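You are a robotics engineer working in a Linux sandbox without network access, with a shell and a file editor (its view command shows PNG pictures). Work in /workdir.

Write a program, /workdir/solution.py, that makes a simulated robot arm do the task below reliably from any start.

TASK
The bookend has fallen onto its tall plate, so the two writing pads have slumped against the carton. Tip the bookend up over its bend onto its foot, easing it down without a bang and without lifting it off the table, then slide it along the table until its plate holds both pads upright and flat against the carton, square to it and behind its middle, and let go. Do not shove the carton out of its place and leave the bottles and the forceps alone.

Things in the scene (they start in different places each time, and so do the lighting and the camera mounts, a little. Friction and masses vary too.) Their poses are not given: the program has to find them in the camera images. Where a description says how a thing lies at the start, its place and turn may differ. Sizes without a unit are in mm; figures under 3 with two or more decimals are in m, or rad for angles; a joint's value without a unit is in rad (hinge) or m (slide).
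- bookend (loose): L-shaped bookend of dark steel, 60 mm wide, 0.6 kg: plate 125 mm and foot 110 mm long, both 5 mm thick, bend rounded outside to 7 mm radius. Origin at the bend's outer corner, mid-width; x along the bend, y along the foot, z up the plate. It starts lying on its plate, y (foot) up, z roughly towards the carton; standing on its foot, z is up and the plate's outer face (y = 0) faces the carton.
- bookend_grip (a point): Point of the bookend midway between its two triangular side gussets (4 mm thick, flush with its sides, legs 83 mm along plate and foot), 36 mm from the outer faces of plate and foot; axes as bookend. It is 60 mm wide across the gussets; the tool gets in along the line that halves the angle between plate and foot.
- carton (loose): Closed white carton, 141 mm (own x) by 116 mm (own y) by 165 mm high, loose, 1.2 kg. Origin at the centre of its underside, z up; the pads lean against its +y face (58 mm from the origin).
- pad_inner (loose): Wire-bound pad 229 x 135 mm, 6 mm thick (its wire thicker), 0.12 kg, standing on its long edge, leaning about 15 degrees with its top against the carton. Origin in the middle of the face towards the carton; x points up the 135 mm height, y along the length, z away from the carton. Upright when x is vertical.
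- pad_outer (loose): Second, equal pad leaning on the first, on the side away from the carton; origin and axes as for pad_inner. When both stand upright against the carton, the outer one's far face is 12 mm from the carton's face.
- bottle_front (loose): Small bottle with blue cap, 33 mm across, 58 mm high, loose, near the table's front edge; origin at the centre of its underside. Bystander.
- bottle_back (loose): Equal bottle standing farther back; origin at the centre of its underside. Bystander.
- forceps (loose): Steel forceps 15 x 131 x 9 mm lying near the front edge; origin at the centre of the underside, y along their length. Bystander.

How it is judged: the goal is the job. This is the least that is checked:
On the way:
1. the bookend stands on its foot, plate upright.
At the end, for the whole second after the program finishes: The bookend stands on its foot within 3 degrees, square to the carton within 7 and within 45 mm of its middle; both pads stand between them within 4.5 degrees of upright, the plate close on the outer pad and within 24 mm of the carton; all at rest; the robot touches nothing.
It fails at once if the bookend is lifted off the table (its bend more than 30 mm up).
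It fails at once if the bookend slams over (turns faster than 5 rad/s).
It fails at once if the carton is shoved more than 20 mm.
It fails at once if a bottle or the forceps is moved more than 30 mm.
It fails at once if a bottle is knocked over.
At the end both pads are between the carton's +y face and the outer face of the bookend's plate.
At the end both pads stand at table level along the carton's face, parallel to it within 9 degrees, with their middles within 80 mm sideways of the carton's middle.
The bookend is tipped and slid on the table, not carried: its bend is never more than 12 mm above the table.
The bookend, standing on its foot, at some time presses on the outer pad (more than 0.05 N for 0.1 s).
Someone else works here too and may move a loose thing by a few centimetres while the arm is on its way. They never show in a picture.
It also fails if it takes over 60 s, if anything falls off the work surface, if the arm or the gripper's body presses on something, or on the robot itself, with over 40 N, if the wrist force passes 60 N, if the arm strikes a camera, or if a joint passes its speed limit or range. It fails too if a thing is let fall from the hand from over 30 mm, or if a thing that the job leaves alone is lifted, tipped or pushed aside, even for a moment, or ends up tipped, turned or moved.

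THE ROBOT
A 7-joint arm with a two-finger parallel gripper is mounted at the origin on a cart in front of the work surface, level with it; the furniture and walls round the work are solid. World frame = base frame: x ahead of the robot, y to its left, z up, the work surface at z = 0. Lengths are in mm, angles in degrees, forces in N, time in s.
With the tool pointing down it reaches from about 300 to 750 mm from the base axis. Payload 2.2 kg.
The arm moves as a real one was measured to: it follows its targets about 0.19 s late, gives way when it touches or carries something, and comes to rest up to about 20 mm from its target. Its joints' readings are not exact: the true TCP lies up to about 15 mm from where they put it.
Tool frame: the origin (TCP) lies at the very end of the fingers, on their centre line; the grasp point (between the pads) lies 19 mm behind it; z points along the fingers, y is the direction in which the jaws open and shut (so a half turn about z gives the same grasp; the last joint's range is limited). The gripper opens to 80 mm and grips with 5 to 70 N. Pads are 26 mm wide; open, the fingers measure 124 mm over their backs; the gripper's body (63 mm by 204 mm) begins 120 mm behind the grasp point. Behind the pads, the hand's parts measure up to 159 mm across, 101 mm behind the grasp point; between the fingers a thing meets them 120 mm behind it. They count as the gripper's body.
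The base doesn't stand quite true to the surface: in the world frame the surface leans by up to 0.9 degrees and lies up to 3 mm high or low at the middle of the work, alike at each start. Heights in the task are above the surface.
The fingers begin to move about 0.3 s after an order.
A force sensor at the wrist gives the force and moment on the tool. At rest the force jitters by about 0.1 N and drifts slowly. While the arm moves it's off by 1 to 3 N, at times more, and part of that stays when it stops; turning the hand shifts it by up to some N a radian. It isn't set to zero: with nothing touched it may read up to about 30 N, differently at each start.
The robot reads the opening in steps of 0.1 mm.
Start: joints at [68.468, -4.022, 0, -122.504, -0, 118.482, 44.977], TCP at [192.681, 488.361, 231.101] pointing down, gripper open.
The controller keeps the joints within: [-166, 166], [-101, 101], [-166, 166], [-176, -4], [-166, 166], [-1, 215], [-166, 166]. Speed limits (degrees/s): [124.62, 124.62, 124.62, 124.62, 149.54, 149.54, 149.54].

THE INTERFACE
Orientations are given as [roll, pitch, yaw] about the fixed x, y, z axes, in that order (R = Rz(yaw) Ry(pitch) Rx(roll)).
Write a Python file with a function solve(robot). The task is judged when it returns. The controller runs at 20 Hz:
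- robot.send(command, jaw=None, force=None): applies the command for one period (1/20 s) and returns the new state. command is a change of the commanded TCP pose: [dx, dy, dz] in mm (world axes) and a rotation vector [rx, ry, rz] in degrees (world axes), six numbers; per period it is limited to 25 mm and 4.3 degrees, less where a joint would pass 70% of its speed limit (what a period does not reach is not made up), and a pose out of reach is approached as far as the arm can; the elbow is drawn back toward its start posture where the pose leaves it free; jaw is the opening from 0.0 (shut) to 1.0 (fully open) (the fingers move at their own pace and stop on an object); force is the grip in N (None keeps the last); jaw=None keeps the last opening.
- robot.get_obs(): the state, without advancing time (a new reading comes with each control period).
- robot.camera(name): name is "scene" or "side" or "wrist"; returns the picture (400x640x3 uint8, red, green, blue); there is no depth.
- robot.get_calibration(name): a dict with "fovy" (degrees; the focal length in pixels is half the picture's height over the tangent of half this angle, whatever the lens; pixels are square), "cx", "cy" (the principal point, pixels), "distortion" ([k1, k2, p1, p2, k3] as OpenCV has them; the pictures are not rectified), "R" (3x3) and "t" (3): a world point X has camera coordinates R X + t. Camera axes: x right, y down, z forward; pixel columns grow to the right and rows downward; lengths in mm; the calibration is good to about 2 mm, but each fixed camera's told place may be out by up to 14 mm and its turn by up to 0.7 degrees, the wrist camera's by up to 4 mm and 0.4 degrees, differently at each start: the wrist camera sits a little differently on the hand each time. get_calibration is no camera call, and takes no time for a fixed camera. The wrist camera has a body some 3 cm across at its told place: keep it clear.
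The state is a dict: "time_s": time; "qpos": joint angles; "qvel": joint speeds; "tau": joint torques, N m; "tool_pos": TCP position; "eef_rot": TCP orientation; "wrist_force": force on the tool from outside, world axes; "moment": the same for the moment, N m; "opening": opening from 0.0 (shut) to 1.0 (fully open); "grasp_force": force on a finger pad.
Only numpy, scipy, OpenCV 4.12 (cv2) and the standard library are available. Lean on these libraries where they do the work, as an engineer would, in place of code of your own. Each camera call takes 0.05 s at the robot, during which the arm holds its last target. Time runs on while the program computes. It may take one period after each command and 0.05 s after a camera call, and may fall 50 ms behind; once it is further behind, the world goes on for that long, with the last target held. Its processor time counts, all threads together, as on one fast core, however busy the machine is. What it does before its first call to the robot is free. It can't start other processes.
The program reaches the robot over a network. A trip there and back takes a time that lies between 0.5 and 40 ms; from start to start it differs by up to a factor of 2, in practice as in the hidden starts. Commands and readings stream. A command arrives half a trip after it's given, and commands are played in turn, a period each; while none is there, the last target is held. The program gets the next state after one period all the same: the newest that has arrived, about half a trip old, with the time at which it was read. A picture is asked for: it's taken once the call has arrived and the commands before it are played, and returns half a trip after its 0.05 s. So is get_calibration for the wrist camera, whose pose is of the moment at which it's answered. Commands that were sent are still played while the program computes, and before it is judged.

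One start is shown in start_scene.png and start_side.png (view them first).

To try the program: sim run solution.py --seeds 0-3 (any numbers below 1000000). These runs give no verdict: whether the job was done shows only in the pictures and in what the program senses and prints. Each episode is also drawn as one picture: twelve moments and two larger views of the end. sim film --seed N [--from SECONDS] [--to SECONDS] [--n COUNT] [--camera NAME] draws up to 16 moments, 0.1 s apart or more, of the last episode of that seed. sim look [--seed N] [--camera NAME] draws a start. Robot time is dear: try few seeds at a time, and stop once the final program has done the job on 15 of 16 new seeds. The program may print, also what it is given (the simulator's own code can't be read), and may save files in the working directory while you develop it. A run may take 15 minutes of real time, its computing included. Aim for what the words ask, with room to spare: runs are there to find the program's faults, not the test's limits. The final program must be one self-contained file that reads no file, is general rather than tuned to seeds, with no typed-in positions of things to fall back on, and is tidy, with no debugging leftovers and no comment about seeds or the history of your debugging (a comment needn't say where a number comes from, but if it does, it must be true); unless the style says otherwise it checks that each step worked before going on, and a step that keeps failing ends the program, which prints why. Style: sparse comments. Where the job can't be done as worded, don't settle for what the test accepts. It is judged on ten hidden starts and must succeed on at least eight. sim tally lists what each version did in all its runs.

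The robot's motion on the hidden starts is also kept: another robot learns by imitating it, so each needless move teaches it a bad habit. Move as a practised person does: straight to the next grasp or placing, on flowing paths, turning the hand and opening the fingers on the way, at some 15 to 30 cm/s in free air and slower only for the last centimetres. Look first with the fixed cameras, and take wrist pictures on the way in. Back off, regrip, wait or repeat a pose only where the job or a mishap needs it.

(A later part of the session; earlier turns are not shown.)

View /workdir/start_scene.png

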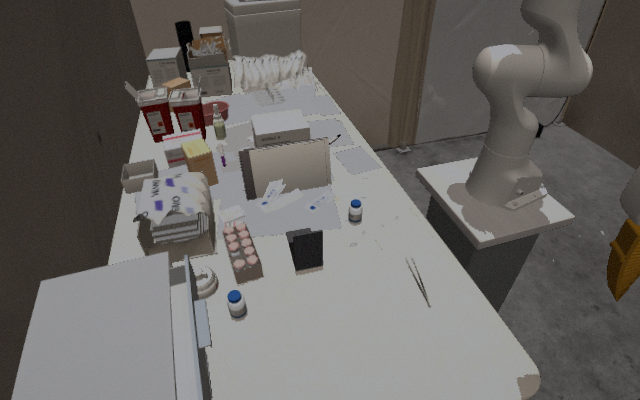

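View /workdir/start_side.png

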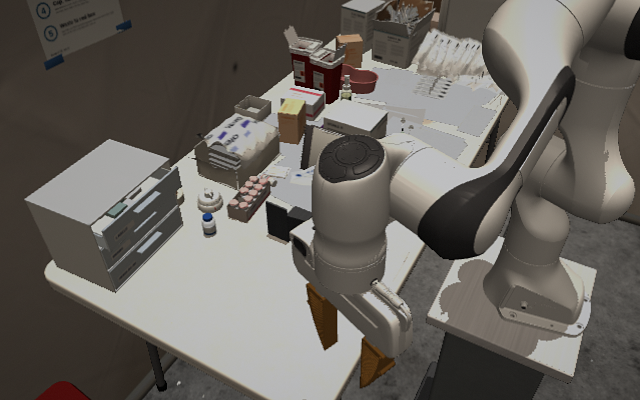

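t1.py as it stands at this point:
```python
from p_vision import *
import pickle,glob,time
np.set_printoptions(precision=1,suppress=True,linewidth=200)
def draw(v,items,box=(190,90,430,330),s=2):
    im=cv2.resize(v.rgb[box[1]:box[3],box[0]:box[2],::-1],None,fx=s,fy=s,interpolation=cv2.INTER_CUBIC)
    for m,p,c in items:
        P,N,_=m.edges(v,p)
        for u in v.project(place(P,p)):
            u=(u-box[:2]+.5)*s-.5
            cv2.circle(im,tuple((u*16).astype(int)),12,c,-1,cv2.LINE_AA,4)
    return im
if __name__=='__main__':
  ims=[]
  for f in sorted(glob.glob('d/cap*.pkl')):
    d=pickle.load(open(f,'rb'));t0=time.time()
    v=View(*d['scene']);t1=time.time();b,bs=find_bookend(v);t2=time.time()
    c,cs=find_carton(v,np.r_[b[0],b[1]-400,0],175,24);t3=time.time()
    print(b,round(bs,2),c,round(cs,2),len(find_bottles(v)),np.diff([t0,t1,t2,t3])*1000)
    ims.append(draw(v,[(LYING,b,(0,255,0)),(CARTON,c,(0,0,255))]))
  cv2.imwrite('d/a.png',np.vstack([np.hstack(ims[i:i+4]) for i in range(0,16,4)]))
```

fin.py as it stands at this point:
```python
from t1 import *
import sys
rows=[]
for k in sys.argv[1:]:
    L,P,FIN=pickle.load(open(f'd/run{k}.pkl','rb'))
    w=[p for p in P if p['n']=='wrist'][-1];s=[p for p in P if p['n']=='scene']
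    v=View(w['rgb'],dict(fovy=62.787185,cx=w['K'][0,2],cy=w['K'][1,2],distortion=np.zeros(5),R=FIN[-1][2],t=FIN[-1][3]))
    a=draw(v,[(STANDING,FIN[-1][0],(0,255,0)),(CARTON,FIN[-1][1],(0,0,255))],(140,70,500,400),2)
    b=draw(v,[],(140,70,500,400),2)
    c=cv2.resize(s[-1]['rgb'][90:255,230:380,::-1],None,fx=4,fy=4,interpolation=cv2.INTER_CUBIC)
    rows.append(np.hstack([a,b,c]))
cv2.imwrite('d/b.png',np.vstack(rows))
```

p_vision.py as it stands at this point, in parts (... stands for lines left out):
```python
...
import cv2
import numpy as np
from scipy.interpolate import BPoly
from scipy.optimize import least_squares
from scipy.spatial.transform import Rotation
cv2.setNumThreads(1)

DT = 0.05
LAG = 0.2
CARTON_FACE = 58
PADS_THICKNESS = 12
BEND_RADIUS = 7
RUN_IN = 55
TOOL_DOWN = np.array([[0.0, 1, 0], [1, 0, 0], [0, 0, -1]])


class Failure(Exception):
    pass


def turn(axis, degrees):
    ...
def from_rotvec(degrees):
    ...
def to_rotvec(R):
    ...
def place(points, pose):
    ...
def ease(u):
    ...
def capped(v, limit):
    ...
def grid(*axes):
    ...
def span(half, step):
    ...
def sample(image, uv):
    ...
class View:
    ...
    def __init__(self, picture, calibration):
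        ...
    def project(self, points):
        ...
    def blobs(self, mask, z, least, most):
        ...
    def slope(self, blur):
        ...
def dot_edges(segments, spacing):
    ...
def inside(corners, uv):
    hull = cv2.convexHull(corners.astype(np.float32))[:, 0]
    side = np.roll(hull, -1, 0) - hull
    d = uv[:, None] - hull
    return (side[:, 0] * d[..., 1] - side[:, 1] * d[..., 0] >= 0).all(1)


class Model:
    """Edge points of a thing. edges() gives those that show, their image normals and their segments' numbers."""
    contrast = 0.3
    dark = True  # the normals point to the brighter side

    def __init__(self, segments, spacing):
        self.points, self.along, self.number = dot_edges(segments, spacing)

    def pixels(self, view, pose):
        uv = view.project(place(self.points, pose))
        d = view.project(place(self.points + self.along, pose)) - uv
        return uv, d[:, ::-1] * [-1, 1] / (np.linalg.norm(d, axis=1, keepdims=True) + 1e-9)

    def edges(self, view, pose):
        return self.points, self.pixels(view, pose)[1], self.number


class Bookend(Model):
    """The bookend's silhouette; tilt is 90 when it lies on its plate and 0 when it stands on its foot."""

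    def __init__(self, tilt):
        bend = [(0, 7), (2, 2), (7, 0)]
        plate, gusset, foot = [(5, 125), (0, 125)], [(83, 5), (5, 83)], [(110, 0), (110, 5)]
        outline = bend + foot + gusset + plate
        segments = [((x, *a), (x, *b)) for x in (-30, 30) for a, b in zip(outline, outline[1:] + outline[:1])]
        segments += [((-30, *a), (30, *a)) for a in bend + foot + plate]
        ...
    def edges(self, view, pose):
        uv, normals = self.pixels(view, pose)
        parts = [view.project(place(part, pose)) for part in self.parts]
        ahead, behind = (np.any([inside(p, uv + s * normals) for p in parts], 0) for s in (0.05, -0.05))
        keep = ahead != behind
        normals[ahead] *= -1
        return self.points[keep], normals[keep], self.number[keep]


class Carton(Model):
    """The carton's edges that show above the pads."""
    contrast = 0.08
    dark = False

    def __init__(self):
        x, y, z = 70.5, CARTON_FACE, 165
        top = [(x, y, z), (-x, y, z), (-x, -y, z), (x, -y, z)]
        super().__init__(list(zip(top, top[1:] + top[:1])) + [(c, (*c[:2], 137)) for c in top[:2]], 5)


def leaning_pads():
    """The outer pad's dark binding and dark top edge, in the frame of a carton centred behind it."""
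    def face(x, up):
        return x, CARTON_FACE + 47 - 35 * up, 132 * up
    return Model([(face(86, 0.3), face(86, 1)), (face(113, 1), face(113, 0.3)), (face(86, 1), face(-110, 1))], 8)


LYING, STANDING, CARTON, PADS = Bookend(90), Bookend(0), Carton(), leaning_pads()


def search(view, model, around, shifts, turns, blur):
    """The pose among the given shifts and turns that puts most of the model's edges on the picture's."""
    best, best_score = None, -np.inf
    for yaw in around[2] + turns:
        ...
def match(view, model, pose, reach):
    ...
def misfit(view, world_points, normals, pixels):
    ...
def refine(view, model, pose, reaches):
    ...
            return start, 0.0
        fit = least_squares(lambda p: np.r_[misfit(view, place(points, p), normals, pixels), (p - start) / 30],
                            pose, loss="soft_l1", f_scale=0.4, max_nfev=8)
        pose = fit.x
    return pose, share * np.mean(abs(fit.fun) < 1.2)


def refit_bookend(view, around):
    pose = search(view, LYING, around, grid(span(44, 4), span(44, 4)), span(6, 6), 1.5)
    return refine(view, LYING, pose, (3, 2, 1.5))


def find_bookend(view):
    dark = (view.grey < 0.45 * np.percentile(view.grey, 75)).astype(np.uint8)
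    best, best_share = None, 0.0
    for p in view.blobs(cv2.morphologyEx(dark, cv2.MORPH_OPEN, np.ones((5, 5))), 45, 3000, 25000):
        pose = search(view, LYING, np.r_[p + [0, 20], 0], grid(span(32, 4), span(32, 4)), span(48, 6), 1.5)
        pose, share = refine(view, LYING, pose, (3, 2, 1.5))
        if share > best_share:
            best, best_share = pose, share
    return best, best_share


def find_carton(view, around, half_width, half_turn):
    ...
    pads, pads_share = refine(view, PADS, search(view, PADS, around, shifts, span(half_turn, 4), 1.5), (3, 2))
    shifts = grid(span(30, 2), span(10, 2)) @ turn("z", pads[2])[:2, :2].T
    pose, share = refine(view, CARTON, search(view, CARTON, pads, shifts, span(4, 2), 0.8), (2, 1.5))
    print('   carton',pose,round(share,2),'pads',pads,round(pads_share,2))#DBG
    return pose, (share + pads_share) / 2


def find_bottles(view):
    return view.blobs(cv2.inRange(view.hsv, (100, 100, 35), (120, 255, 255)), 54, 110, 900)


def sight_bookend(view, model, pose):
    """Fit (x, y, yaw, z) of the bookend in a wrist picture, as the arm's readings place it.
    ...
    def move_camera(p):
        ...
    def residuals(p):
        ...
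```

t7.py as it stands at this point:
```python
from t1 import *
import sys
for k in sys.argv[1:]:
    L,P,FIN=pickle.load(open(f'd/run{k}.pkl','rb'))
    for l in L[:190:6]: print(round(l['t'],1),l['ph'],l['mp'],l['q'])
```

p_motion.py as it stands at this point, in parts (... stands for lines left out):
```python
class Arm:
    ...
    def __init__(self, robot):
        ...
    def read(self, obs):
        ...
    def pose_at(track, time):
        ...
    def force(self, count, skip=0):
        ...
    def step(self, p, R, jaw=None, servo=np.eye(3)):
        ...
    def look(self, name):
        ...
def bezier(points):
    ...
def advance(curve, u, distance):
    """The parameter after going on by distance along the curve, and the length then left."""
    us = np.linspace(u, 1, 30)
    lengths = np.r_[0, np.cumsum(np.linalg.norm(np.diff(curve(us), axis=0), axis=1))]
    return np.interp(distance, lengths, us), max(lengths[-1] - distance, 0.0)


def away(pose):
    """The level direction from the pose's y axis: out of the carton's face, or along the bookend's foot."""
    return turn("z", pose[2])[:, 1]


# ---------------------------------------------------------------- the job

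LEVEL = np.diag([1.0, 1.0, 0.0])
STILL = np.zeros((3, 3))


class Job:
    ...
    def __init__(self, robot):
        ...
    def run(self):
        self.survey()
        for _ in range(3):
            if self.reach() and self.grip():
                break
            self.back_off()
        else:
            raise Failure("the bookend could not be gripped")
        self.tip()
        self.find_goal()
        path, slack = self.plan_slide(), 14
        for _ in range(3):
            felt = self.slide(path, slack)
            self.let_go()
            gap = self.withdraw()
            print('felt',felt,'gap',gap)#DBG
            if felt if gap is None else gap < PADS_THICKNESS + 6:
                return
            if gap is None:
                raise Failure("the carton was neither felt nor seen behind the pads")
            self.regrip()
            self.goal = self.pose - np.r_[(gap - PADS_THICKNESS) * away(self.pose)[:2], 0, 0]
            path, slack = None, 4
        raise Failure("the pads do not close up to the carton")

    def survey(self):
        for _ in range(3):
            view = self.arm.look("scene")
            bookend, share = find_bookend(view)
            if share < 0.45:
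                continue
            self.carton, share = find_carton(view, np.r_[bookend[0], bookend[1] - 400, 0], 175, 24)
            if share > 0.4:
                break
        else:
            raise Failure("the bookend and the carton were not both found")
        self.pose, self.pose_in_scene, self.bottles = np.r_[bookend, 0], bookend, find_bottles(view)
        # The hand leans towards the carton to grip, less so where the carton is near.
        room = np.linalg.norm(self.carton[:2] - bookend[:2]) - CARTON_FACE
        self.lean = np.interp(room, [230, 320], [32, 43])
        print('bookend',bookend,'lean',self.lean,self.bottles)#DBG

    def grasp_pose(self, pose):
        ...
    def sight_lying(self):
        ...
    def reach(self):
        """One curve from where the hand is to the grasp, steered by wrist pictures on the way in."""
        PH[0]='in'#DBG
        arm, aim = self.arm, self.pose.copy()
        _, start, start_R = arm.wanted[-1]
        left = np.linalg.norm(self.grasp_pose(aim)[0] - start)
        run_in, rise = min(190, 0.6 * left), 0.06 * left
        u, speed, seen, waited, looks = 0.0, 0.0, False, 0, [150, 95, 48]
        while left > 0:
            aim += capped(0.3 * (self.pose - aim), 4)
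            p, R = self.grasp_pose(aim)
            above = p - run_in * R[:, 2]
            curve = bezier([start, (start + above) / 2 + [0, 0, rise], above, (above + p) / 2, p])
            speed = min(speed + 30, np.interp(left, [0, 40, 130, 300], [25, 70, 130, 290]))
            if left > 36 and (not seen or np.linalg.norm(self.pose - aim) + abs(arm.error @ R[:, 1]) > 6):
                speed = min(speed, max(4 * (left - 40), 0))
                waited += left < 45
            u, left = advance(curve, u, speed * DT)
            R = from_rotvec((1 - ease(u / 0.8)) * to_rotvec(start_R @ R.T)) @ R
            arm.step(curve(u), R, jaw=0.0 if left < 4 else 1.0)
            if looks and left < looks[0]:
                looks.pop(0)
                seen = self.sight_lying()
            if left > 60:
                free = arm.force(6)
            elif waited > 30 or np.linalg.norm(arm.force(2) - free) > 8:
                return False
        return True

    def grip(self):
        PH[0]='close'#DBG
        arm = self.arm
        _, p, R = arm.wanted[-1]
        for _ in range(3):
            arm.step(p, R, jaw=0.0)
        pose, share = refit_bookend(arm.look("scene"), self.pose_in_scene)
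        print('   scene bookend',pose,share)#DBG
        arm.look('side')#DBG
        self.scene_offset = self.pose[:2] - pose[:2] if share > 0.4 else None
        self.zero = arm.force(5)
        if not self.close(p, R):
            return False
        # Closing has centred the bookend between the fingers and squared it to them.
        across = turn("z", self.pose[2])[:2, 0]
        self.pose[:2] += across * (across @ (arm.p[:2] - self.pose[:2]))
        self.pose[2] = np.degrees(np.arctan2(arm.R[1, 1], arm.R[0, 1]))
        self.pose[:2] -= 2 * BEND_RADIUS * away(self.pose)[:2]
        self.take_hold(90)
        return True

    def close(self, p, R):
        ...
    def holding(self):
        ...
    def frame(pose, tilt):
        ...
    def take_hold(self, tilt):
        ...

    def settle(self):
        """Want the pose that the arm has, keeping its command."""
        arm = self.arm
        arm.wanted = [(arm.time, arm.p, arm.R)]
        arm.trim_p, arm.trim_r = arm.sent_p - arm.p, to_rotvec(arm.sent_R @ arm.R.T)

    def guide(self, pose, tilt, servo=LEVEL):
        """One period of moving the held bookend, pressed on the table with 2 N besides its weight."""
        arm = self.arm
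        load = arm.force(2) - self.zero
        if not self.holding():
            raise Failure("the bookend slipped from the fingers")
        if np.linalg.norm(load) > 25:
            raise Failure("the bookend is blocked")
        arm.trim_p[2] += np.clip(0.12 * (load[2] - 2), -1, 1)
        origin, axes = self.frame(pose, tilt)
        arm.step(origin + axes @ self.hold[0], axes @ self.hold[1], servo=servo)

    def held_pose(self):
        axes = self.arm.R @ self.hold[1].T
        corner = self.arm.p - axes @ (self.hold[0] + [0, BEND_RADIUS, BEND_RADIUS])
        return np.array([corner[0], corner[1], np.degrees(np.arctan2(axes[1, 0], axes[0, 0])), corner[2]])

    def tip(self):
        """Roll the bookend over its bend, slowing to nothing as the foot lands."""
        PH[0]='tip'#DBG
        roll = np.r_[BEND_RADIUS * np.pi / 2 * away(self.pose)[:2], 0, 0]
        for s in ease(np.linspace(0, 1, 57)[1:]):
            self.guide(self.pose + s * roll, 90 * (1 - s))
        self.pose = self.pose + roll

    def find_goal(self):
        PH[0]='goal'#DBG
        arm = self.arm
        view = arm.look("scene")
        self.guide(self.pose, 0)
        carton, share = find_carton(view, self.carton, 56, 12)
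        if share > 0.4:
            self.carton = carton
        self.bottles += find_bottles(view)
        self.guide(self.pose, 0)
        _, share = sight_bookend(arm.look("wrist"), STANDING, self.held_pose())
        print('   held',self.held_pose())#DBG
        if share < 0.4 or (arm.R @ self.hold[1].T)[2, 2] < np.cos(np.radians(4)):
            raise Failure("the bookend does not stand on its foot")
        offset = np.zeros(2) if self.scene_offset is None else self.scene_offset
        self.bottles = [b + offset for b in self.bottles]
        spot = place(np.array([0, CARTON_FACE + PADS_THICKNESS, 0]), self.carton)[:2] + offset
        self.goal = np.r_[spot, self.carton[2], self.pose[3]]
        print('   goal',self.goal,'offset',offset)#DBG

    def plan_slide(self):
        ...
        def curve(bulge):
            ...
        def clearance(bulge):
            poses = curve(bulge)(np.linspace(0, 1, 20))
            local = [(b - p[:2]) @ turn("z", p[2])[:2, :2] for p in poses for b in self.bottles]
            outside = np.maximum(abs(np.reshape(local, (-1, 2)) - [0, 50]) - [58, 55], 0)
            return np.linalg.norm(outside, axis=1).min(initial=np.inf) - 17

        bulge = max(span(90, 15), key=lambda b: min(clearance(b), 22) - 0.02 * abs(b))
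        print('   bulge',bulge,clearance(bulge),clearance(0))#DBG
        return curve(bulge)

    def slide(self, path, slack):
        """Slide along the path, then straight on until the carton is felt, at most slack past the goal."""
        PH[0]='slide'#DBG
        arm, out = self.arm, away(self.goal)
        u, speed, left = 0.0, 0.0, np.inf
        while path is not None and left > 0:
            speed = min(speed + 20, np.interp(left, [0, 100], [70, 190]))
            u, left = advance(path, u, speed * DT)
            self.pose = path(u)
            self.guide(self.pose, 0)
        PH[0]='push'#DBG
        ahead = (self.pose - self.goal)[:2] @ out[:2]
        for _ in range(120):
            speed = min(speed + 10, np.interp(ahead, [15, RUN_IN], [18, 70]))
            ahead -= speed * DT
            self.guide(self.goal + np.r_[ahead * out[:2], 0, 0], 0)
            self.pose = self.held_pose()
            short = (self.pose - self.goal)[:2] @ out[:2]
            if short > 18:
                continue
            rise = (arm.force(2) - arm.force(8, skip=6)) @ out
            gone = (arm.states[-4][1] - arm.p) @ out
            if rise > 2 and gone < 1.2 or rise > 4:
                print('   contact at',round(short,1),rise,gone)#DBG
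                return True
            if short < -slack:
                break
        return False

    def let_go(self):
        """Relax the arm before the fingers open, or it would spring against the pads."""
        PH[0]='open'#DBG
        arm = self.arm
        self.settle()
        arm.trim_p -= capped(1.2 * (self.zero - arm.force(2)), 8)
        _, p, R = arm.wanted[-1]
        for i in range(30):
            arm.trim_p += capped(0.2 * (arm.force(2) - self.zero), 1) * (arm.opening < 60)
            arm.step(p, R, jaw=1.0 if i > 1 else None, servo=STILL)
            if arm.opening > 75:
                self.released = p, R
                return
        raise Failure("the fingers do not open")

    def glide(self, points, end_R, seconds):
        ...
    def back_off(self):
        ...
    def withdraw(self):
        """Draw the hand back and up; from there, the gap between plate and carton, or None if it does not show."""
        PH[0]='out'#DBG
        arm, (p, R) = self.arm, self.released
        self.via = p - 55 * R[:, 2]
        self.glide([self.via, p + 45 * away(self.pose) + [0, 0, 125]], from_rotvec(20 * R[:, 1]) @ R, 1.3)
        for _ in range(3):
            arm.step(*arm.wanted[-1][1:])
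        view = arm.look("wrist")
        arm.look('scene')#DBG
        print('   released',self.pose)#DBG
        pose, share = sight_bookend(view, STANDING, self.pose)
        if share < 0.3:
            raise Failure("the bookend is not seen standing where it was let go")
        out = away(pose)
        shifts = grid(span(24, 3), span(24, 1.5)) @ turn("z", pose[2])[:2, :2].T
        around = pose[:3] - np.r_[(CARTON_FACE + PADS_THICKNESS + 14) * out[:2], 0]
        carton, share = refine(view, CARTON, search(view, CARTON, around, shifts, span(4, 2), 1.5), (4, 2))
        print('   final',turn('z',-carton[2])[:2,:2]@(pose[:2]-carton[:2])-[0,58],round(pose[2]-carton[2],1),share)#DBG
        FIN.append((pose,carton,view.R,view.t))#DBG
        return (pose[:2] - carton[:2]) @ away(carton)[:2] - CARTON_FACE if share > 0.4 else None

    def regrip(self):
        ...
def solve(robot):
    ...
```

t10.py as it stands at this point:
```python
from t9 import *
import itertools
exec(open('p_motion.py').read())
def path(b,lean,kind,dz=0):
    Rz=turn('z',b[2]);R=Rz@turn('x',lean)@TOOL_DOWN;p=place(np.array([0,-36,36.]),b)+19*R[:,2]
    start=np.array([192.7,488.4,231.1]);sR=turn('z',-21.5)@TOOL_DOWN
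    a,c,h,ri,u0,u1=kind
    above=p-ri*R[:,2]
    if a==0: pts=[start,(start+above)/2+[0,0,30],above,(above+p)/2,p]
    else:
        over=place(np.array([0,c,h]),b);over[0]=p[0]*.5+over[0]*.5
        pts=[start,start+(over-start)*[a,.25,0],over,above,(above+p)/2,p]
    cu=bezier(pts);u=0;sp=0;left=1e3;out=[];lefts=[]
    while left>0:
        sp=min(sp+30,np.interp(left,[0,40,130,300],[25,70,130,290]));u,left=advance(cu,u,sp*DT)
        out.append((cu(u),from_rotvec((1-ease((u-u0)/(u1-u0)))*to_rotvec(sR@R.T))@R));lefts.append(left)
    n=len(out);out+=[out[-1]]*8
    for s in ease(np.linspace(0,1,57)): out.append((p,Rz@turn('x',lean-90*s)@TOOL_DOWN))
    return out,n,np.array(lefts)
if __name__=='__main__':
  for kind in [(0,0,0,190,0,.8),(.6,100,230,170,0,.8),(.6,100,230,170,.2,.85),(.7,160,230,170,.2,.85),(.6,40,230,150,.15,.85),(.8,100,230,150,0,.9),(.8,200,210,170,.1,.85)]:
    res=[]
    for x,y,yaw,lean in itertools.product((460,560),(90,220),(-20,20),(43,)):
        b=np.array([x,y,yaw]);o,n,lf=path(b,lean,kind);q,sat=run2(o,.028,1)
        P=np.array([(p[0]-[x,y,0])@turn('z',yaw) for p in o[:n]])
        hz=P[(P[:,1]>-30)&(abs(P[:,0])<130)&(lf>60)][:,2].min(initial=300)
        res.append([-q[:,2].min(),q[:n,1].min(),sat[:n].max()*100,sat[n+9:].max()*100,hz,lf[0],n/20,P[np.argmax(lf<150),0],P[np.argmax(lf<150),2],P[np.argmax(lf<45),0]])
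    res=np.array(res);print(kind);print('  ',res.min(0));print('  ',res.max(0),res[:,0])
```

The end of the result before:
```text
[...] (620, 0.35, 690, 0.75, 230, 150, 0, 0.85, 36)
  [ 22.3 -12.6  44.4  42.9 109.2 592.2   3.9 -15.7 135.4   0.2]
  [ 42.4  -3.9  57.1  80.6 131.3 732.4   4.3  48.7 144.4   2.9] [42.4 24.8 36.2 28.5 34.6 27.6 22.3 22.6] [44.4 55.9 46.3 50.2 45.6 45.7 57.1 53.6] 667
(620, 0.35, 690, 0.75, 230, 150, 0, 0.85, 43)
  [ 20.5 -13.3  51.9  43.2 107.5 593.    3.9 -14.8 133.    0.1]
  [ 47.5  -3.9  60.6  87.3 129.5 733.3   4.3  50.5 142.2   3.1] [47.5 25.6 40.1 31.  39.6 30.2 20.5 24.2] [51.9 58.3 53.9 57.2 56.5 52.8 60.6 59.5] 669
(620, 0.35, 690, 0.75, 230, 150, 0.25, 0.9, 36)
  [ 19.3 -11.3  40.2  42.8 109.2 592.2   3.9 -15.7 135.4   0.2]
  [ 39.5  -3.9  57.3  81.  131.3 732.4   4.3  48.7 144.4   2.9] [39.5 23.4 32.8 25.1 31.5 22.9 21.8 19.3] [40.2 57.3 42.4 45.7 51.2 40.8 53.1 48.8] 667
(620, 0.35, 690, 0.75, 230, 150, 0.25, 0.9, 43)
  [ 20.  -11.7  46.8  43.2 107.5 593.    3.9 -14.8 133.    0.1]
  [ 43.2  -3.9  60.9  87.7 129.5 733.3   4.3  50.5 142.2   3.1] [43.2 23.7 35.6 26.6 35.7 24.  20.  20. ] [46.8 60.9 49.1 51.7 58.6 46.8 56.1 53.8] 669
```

```bash
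cd /workdir; python3 - <<'E'
s=open('p_vision.py').read()
s=s.replace('''    """The bookend's silhouette; tilt is 90 when it lies on its plate and 0 when it stands on its foot."""

    def __init__(self, tilt):''','''    """The bookend's silhouette above a height; tilt is 90 when it lies on its plate and 0 when it stands on its foot."""

    def __init__(self, tilt, above=-1):
        self.above = above''').replace("keep = ahead != behind","keep = (ahead != behind) & (self.points[:, 2] > self.above)")
s=s.replace("LYING, STANDING, CARTON, PADS = Bookend(90), Bookend(0), Carton(), leaning_pads()","LYING, STANDING, PLATE_TOP = Bookend(90), Bookend(0), Bookend(0, above=75)\nCARTON, PADS = Carton(), leaning_pads()")
open('p_vision.py','w').write(s)
E
cat > t12.py <<'E'
from t1 import *
def mk(p,fov): return View(p['rgb'],dict(fovy=fov,cx=p['K'][0,2],cy=p['K'][1,2],distortion=np.zeros(5),R=p['R'],t=p['t']))
ims=[]
for k,ph,held in [('50476','goal',[519.8,173,-.9]),('47139','goal',[543.2,152.9,7.1]),('47124','tip',[515,176,19]),('47124','slide',[486,-101,1.5])]:
    P=pickle.load(open(f'd/run{k}.pkl','rb'))[1]
    p=[p for p in P if p['n']=='scene' and p['ph']==ph][0];v=mk(p,57.61778);held=np.array(held)
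    r=search(v,PLATE_TOP,held,grid(span(36,3),span(42,3)),np.zeros(1),1.0);r2,s=refine(v,PLATE_TOP,r,(2,1.5));print(k,held[:2]-r[:2],held-r2,s,p['p'])
    ims.append(draw(v,[(PLATE_TOP,r2,(0,255,0))],(250,130,410,290),3))
cv2.imwrite('d/a.png',np.hstack(ims))
E
python3 t12.py
```

View /workdir/d/a.png

```text
50476 [ -3. -15.] [ -1.4 -10.9  -6.2] 0.8666666666666667 [517.8 192.7  33.7]
47139 [ 12. -27.] [ 12.1 -24.9  -5.9] 0.8035714285714286 [538.8 170.5  32.9]
47124 [ 3. -9.] [ 4.8 -6.2 -2.3] 0.9333333333333333 [507.1 197.8  29.3]
47124 [ 3. -6.] [ 3.3 -7.6 -4.1] 0.8 [485.4 -79.7  28.9]
```

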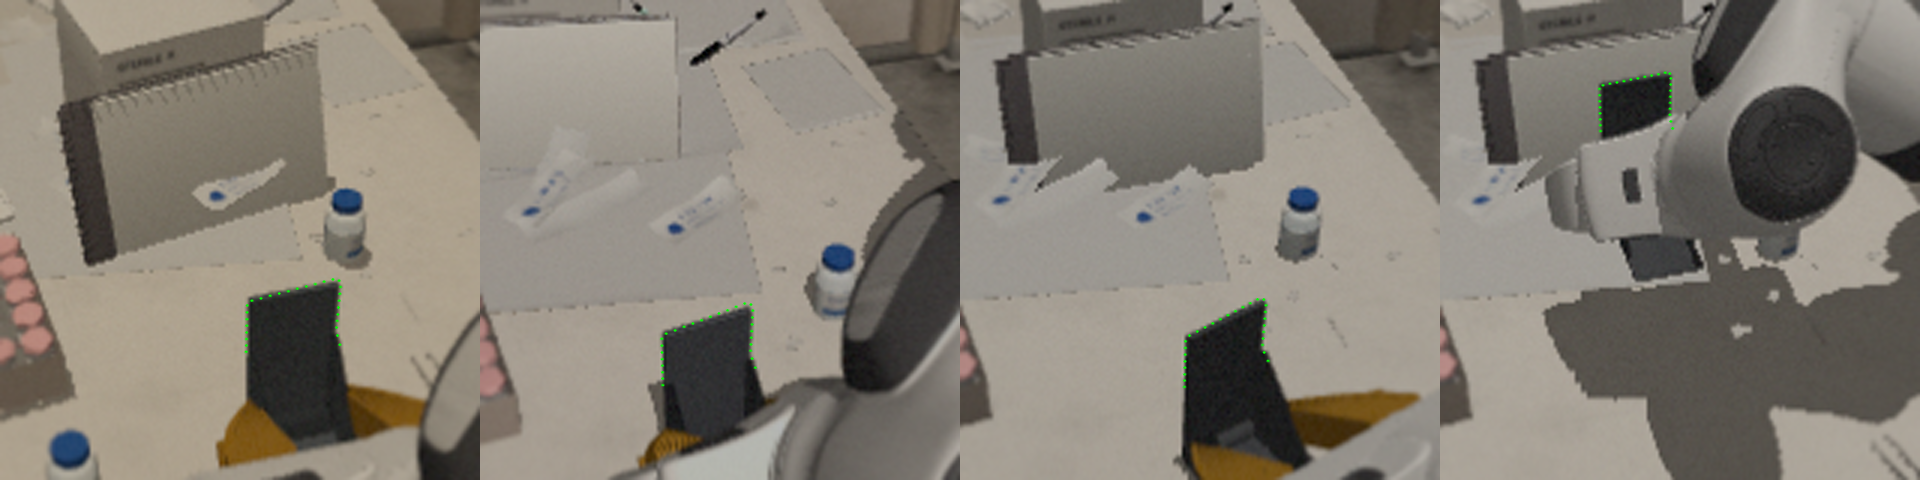

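```bash
cd /workdir; python3 - <<'E'
s=open('p_vision.py').read()
a=s.index('class Carton(');b=s.index('def leaning_pads')
s=s[:a]+'''def carton_top(rim_only=False):
    """The carton's edges that show above the pads, or only the rim of its front face."""
    x, y, z = 70.5, CARTON_FACE, 165
    top = [(x, y, z), (-x, y, z), (-x, -y, z), (x, -y, z)]
    segments = list(zip(top, top[1:] + top[:1])) + [(c, (*c[:2], 137)) for c in top[:2]]
    return Model(segments[:1] if rim_only else segments, 4 if rim_only else 5, contrast=0.08, dark=False)


'''+s[b:]
s=s.replace('''    """Edge points of a thing. edges() gives those that show, their image normals and their segments' numbers."""
    contrast = 0.3
    dark = True  # the normals point to the brighter side

    def __init__(self, segments, spacing):
''','''    """Points on a thing's edges. The image normals of a dark thing point to the brighter side."""

    def __init__(self, segments, spacing, contrast=0.3, dark=True):
        self.contrast, self.dark = contrast, dark
''').replace("CARTON, PADS = Carton(), leaning_pads()","CARTON, RIM, PADS = carton_top(), carton_top(rim_only=True), leaning_pads()")
s=s.replace('''def refit_bookend(view, around):
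    pose = search(view, LYING, around, grid(span(44, 4), span(44, 4)), span(6, 6), 1.5)
    return refine(view, LYING, pose, (3, 2, 1.5))
''','''def find_near(view, model, around, half_width, turns):
    pose = search(view, model, around, grid(span(half_width, 3), span(half_width, 3)), turns, 1.2)
    return refine(view, model, pose, (2.5, 1.5))
''')
s=s.replace('''        pose = search(view, LYING, np.r_[p + [0, 20], 0], grid(span(32, 4), span(32, 4)), span(48, 6), 1.5)
        pose, share = refine(view, LYING, pose, (3, 2, 1.5))
''','''        pose = search(view, LYING, np.r_[p + [0, 20], 0], grid(span(32, 4), span(32, 4)), span(48, 6), 1.5)
        pose, share = refine(view, LYING, pose, (3, 2, 1.5))
''')
s=s.replace('''def find_bottles(''','''def measure_gap(view, plate):
    """Distance from the standing bookend's plate to the carton's face, or None if the carton's rim does not show."""
    around = np.r_[place(np.array([0, -CARTON_FACE - 26, 0]), plate)[:2], plate[2]]
    shifts = grid(span(24, 3), span(24, 1.5)) @ turn("z", plate[2])[:2, :2].T
    carton, share = refine(view, RIM, search(view, CARTON, around, shifts, span(4, 2), 1.5), (4, 2))
    print('   final',turn('z',-carton[2])[:2,:2]@(plate[:2]-carton[:2])-[0,58],round(plate[2]-carton[2],1),round(share,2))#DBG
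    FIN.append((plate,carton,view.R,view.t))#DBG
    return (plate[:2] - carton[:2]) @ away(carton)[:2] - CARTON_FACE if share > 0.5 else None


def find_bottles(''')
s=s.replace('''def ease(''','''def away(pose):
    """The pose's y axis: out of the carton's face, or along the standing bookend's foot."""
    return turn("z", pose[2])[:, 1]


def ease(''')
s=s.replace("RUN_IN = 55\n","RUN_IN = 55\nSEATED = -0.8  # tilt asked of the standing bookend, so that its whole foot bears\n")
open('p_vision.py','w').write(s)

s=open('p_motion.py').read()
a=s.index('def away(');b=s.index('# ---------------------------------------------------------------- the job')
s=s[:a]+'''def approach_curve(start, end, axis):
    """From afar the hand arcs round the base: on the chord the arm would pass its shoulder singularity and twist."""
    distance = np.linalg.norm(end - start)
    if distance < 250:
        return bezier([start, end - 0.4 * distance * axis, end])

    def swung_out(share, radius):
        xy = (start + share * (end - start))[:2]
        return np.r_[xy * max(1, radius / np.linalg.norm(xy)), 260]

    return bezier([start, swung_out(0.35, 600), swung_out(0.75, 650), end - 160 * axis, end - 80 * axis, end])


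'''+s[b:]
a=s.index('        path, slack = self.plan_slide()');b=s.index('    def survey')
s=s[:a]+'''        self.slide()
        for _ in range(3):
            felt = self.push()
            self.let_go()
            gap = self.withdraw()
            print('felt',felt,'gap',gap)#DBG
            if gap is None and not felt:
                raise Failure("the carton was neither felt nor seen behind the pads")
            if gap is None or gap < PADS_THICKNESS + (7 if felt else 4):
                return
            self.regrip(gap)
        raise Failure("the pads do not close up to the carton")

'''+s[b:]
s=s.replace("[230, 320], [32, 43]","[230, 290], [33, 38]")
s=s.replace("        run_in, rise = min(190, 0.6 * left), 0.06 * left\n","").replace("[150, 95, 48]","[185, 105, 48]")
s=s.replace('''            above = p - run_in * R[:, 2]
            curve = bezier([start, (start + above) / 2 + [0, 0, rise], above, (above + p) / 2, p])
            speed = min(speed + 30, np.interp(left, [0, 40, 130, 300], [25, 70, 130, 290]))
''','''            curve = approach_curve(start, p, R[:, 2])
            speed = min(speed + 30, np.interp(left, [0, 40, 130, 300], [25, 70, 140, 290]))
            if np.linalg.norm(self.pose - aim) > 20:
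                speed = min(speed, 0.6 * left)
''').replace("ease(u / 0.8)","ease((u - 0.1) / 0.75)")
s=s.replace("refit_bookend(arm.look(\"scene\"), self.pose_in_scene)","find_near(arm.look(\"scene\"), LYING, self.pose_in_scene, 45, span(6, 6))")
s=s.replace("        arm.look('side')#DBG\n","")
s=s.replace("self.scene_offset = self.pose[:2] - pose[:2] if share > 0.4 else None","self.scene_offset = self.pose[:2] - pose[:2] if share > 0.4 else np.zeros(2)")
s=s.replace("def guide(self, pose, tilt, servo=LEVEL)","def guide(self, pose, tilt=SEATED)").replace("servo=servo)","servo=LEVEL)")
s=s.replace("np.linspace(0, 1, 57)","np.linspace(0, 1, 61)").replace("90 * (1 - s))","90 + s * (SEATED - 90))").replace("self.guide(self.pose, 0)","self.guide(self.pose)")
s=s.replace('''        offset = np.zeros(2) if self.scene_offset is None else self.scene_offset
''','''        offset = self.scene_offset
''')
s=s.replace('''            local = [(b - p[:2]) @ turn("z", p[2])[:2, :2] for p in poses for b in self.bottles]
            outside = np.maximum(abs(np.reshape(local, (-1, 2)) - [0, 50]) - [58, 55], 0)
            return np.linalg.norm(outside, axis=1).min(initial=np.inf) - 17
''','''            local = np.reshape([(np.reshape(self.bottles, (-1, 2)) - p[:2]) @ turn("z", p[2])[:2, :2] for p in poses], (-1, 2))
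            to_fingers = np.linalg.norm(np.maximum(abs(local - [0, 50]) - [58, 55], 0), axis=1)
            to_camera = np.linalg.norm(local - [10, 215], axis=1) - 35
            return np.minimum(to_fingers, to_camera).min(initial=np.inf) - 17
''')
a=s.index('    def slide(');b=s.index('    def let_go')
s=s[:a]+'''    def slide(self):
        PH[0]='slide'#DBG
        path, u, left = self.plan_slide(), 0.0, np.inf
        self.speed, self.doubt = 0.0, 22
        while left > 0:
            self.speed = min(self.speed + 20, np.interp(left, [0, 100], [70, 190]))
            u, left = advance(path, u, self.speed * DT)
            self.pose = path(u)
            self.guide(self.pose)
        PH[0]='push'#DBG
        # Seen this near the carton, the plate tells what is left of the scene camera's error.
        view = self.arm.look("scene")
        held = self.held_pose(DT)
        plate, share = find_near(view, PLATE_TOP, held[:3] - [*self.scene_offset, 0], 27, np.zeros(1))
        print('   plate',held[:2] - plate[:2] - self.scene_offset,round(plate[2]-held[2],1),round(share,2))#DBG
        if share > 0.55:
            out = away(self.goal)[:2]
            self.goal[:2] += out * (out @ (held[:2] - plate[:2] - self.scene_offset))
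            self.doubt = 10

    def push(self):
        """Push the pads up until the carton stops them, going no farther past the goal than its place is in doubt."""
        arm, out = self.arm, away(self.goal)
        ahead = (self.pose - self.goal)[:2] @ out[:2]
        for _ in range(160):
            self.speed = min(self.speed + 10, np.interp(ahead, [10, RUN_IN], [18, 70]))
            ahead -= self.speed * DT
            self.guide(self.goal + np.r_[ahead * out[:2], 0, 0])
            self.pose = self.held_pose()
            short = (self.pose - self.goal)[:2] @ out[:2]
            rise = (arm.force(2) - arm.force(8, skip=6)) @ out
            stalled = (arm.states[-4][1] - arm.p) @ out < 1.2
            if rise > (1.8 if stalled and short < self.doubt else 4):
                print('   contact at',round(short,1),round(rise,1),stalled)#DBG
                return True
            if short < -self.doubt:
                break
        return False

'''+s[b:]
s=s.replace('''    def held_pose(self):
        axes = self.arm.R @ self.hold[1].T
        corner = self.arm.p - axes''','''    def held_pose(self, ago=0.0):
        p, R = self.arm.pose_at(self.arm.states, self.arm.time - ago)
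        axes = R @ self.hold[1].T
        corner = p - axes''')
s=s.replace("arm.trim_p -= capped(1.2 * (self.zero - arm.force(2)), 8)","arm.trim_p += capped(arm.force(2) - self.zero, 8)")
a=s.index('        out = away(pose)\n        shifts');b=s.index('def solve')
s=s[:a]+'''        return measure_gap(view, pose)

    def regrip(self, gap):
        p, R = self.released
        self.glide([self.via, p], R, 1.8)
        for _ in range(4):
            self.arm.step(p, R)
        self.zero = self.arm.force(3)
        if not self.close(p, R):
            raise Failure("the bookend could not be gripped again")
        self.take_hold(SEATED)
        self.goal = self.pose - np.r_[(gap - PADS_THICKNESS) * away(self.pose)[:2], 0, 0]
        self.speed, self.doubt = 0.0, 6


'''+s[b:]
open('p_motion.py','w').write(s)
E
cat > st.py <<'E'
from t1 import *
import sys
for k in sys.argv[1:]:
    L,P,FIN=pickle.load(open(f'd/run{k}.pkl','rb'))
    qv=np.array([l['qv'] for l in L])/[124.6,124.6,124.6,124.6,149.5,149.5,149.5]
    q=np.array([l['q'] for l in L]);ph=np.array([l['ph'] for l in L]);t=np.array([l['t'] for l in L])
    fr=np.mean([l['w'] for l in L if l['ph'] in('open','out') and l['o']>70][:6],0)
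    M=np.array([float(((l['w']-fr)[3:]+np.cross(-.186*l['mR'][:,2],(l['w']-fr)[:3]))@l['mR'][:,1]) for l in L])
    F=np.array([l['w'][:3]-fr[:3] for l in L]);z0=np.mean([l['w'][:3] for l in L if l['ph']=='in'][-6:],0)-fr[:3]
    print(k,'q3min',q[:,2].min().round(),'spd',[int(abs(qv[ph==p]).max()*100) for p in('in','tip')],'t',[round(float(t[ph==p][0]),1) for p in('close','tip','slide','push','open','out')],
      'M %.2f %.2f'%(M[ph=='slide'].mean(),np.median(M[ph=='push'])),'Fz tip',np.array([F[ph=='tip',2].min(),F[ph=='tip',2].max()]),'slide',np.array([F[ph=='slide',2].min(),F[ph=='slide',2].max()]),'Fy %.1f %.1f'%(np.median(F[ph=='slide',1]),np.median(F[ph=='push',1][-20:])),'z0',z0,'Fin %.1f Fout %.1f'%(np.linalg.norm(F[ph=='in'][-25:]-z0,axis=1).max(),np.linalg.norm(F[ph=='out'],axis=1).max()))
E
cat p_vision.py p_motion.py p_dev.py > dev.py; sim run dev.py --seeds 0,2,4,5 | tee o.txt; K=$(grep -oP 'key \K\d+' o.txt); python3 st.py $K; python3 fin.py $K
```

View /workdir/d/b.png

```text
seed 0: ran (15.63 s, 0.52 s of it while the program computed)
  peaks (forces smoothed over 0.04 s; joint_speed as a share of its limit): {'wrist_N': 8.41, 'joint_speed': 0.54}
  printed:
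    key 45383
       carton [ 440.5 -231.   -10.6] 0.81 pads [ 439.6 -230.3  -11.3] 0.76
    bookend [537.1 120.7 -13.6] lean 38.0 [array([362. ,  11.9]), array([646.6, 161.7])]
       sight [556.2 115.4 -12.1  -0.1   0.    0. ] 0.83
       sight [551.2 115.6 -11.6   0.3  -1.2  -0.5] 0.93
       sight [549.7 116.1 -11.6   1.6  -0.8  -0.8] 0.9
       scene bookend [537.3 120.7 -13.8] 0.9019607843137255
       carton [ 440.7 -231.1  -10.4] 0.77 pads [ 438.6 -230.8  -11.7] 0.76
       sight [554.  112.3 -12.7  10.1  -0.1   0.4] 0.76
       held [554.  110.1 -12.2  12.1]
       goal [ 465.7 -166.9  -10.4    1.6] offset [12.4 -4.6]
       bulge 0.0 22.655140289015563 22.655140289015563
       plate [5.9 4.2] -2.9 0.4
       contact at 6.7 1.9 True
       released [ 467.4 -160.4  -10.4   10.5]
       sight [ 468.6 -165.    -9.9    7.5   -0.1   -0.2] 0.67
       final [-7.1 14.3] 0.9 0.97
    felt True gap 14.278156711253956
seed 2: ran (17.22 s, 0.32 s of it while the program computed)
  peaks (forces smoothed over 0.04 s; joint_speed as a share of its limit): {'wrist_N': 6.17, 'joint_speed': 0.57}; upsets: ['bookend was moved 19 mm at 2.2 s']
  printed:
    key 47139
       carton [ 567.9 -248.    -7.6] 0.42 pads [ 554.6 -247.6   -9.5] 0.96
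    bookend [519.2 195.2   3.2] lean 38.0 [array([400.2,  76. ]), array([698.1, 203. ])]
       sight [547.4 158.5   5.2   8.6   0.1  -1.7] 0.88
       sight [541.7 155.6   6.6  -3.2  -1.7  -0.6] 0.8
       sight [539.2 156.6   7.   -3.   -2.1  -0.3] 0.83
       scene bookend [534.3 185.8   5.5] 0.7513850415512465
       carton [ 568.2 -247.8   -7.7] 0.37 pads [ 554.5 -247.6   -9.5] 0.92
       sight [546.1 154.    7.6  11.7   0.   -1.1] 0.72
       held [545.  152.    6.3  11.6]
       goal [ 582.4 -207.6   -7.7   -3. ] offset [  4.8 -29.2]
       bulge 0.0 35.78485052474839 35.78485052474839
       plate [-18.  27.] 0.0 0.0
       contact at -18.8 2.0 True
       released [ 580.1 -226.3   -7.6   13.7]
       sight [ 581.  -228.5   -8.     8.4   -0.1   -0.1] 0.72
       final [-4.7 15.3] 1.3 0.62
    felt True gap 15.281493196429992
seed 4: ran (15.79 s, 0.31 s of it while the program computed)
  peaks (forces smoothed over 0.04 s; joint_speed as a share of its limit): {'wrist_N': 5.52, 'joint_speed': 0.55}
  printed:
    key 48902
       carton [ 537.6 -279.3   -8.4] 0.86 pads [ 543.  -277.7   -8.9] 0.88
    bookend [513.1 178.8  -5.3] lean 38.0 [array([407.1,  19.3]), array([712.7, 205. ])]
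       sight [528.8 180.9  -4.2  -0.   -0.3  -1.3] 0.86
       sight [524.8 181.   -3.9  -1.4  -1.1  -0.9] 0.88
       sight [521.9 181.9  -3.4  -0.8  -0.9  -0.6] 0.86
       scene bookend [512.7 178.7  -5. ] 0.8571428571428571
       carton [ 537.5 -279.4   -8.6] 0.83 pads [ 542.6 -277.8   -9.4] 0.96
       sight [528.1 179.3  -3.7   5.2  -1.2  -0.1] 0.72
       held [528.6 178.7  -3.9   6.2]
       goal [ 557.2 -206.9   -8.6   -0.8] offset [9.2 3.2]
       bulge 0.0 58.27430853683735 58.27430853683735
       plate [0. 3.] 0.0 0.0
       contact at 7.5 2.2 True
       released [ 558.5 -199.5   -8.4    7.6]
       sight [ 558.9 -204.2   -8.2   11.9   -0.2   -0.4] 0.51
       final [13.2 -4.6] -0.9 0.43
    felt True gap None
seed 5: ran (15.82 s, 0.34 s of it while the program computed)
  peaks (forces smoothed over 0.04 s; joint_speed as a share of its limit): {'wrist_N': 5.88, 'joint_speed': 0.61}
  printed:
    key 50839
       carton [ 559.5 -272.5   -4.3] 0.82 pads [ 547.4 -270.4   -5.2] 0.94
    bookend [526.2 193.   13.8] lean 38.0 [array([412.2, -26.5]), array([660.6, 189.5])]
       sight [529.1 195.8  14.8  -0.2  -0.7  -1.1] 0.9
       sight [524.5 195.5  15.   -0.3  -1.2  -0.7] 0.89
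       sight [522.7 195.8  15.2  -0.2  -1.6  -0.5] 0.9
       scene bookend [525.6 192.9  14.4] 0.8571428571428571
       carton [ 559.5 -272.5   -4.4] 0.89 pads [ 547.6 -270.4   -5.1] 0.9
       sight [531.3 193.9  16.4   7.5  -0.4  -1.8] 0.48
       held [529.  192.2  14.6   5.1]
       goal [ 561.9 -199.8   -4.4   -0.2] offset [-2.9  2.9]
       bulge 0.0 29.513100709710685 29.513100709710685
       plate [2.4 3. ] 4.5 0.47
       contact at 7.6 2.2 True
       released [ 562.5 -192.1   -4.3    6.8]
       sight [ 564.5 -192.9   -4.7    4.     0.    -0.4] 0.61
       final [-3.8 13.5] 0.6 0.87
    felt True gap 13.460229448967965
seed 0 drawn, picture: /workdir/pics/film_26_0.png
seed 2 drawn, picture: /workdir/pics/film_26_2.png
seed 4 drawn, picture: /workdir/pics/film_26_4.png
seed 5 drawn, picture: /workdir/pics/film_26_5.png
4 run
45383 q3min -32.0 spd [51, 53] t [5.0, 5.4, 8.7, 10.5, 12.1, 12.7] M 0.19 -0.04 Fz tip [0.9 7.2] slide [0.8 7.9] Fy 1.8 2.5 z0 [ 0.2 -0.2  1.8] Fin 1.3 Fout 3.4
47139 q3min -26.0 spd [57, 48] t [4.7, 5.2, 8.4, 10.6, 13.7, 14.3] M 0.12 -0.01 Fz tip [0.4 6.9] slide [-0.3  4.9] Fy 0.8 1.8 z0 [-0.1  0.   0.2] Fin 1.6 Fout 1.9
48902 q3min -28.0 spd [54, 54] t [4.6, 5.1, 8.3, 10.7, 12.2, 12.9] M 0.23 -0.04 Fz tip [-1.9  5.2] slide [-0.   4.9] Fy 1.0 1.9 z0 [ 0.1 -0.5 -1.2] Fin 1.7 Fout 1.7
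50839 q3min -27.0 spd [61, 48] t [4.6, 5.1, 8.4, 10.8, 12.3, 13.0] M 0.35 0.07 Fz tip [0.  5.9] slide [1.  5.4] Fy 1.5 2.2 z0 [ 0.2 -1.5  1.2] Fin 1.6 Fout 2.2
```

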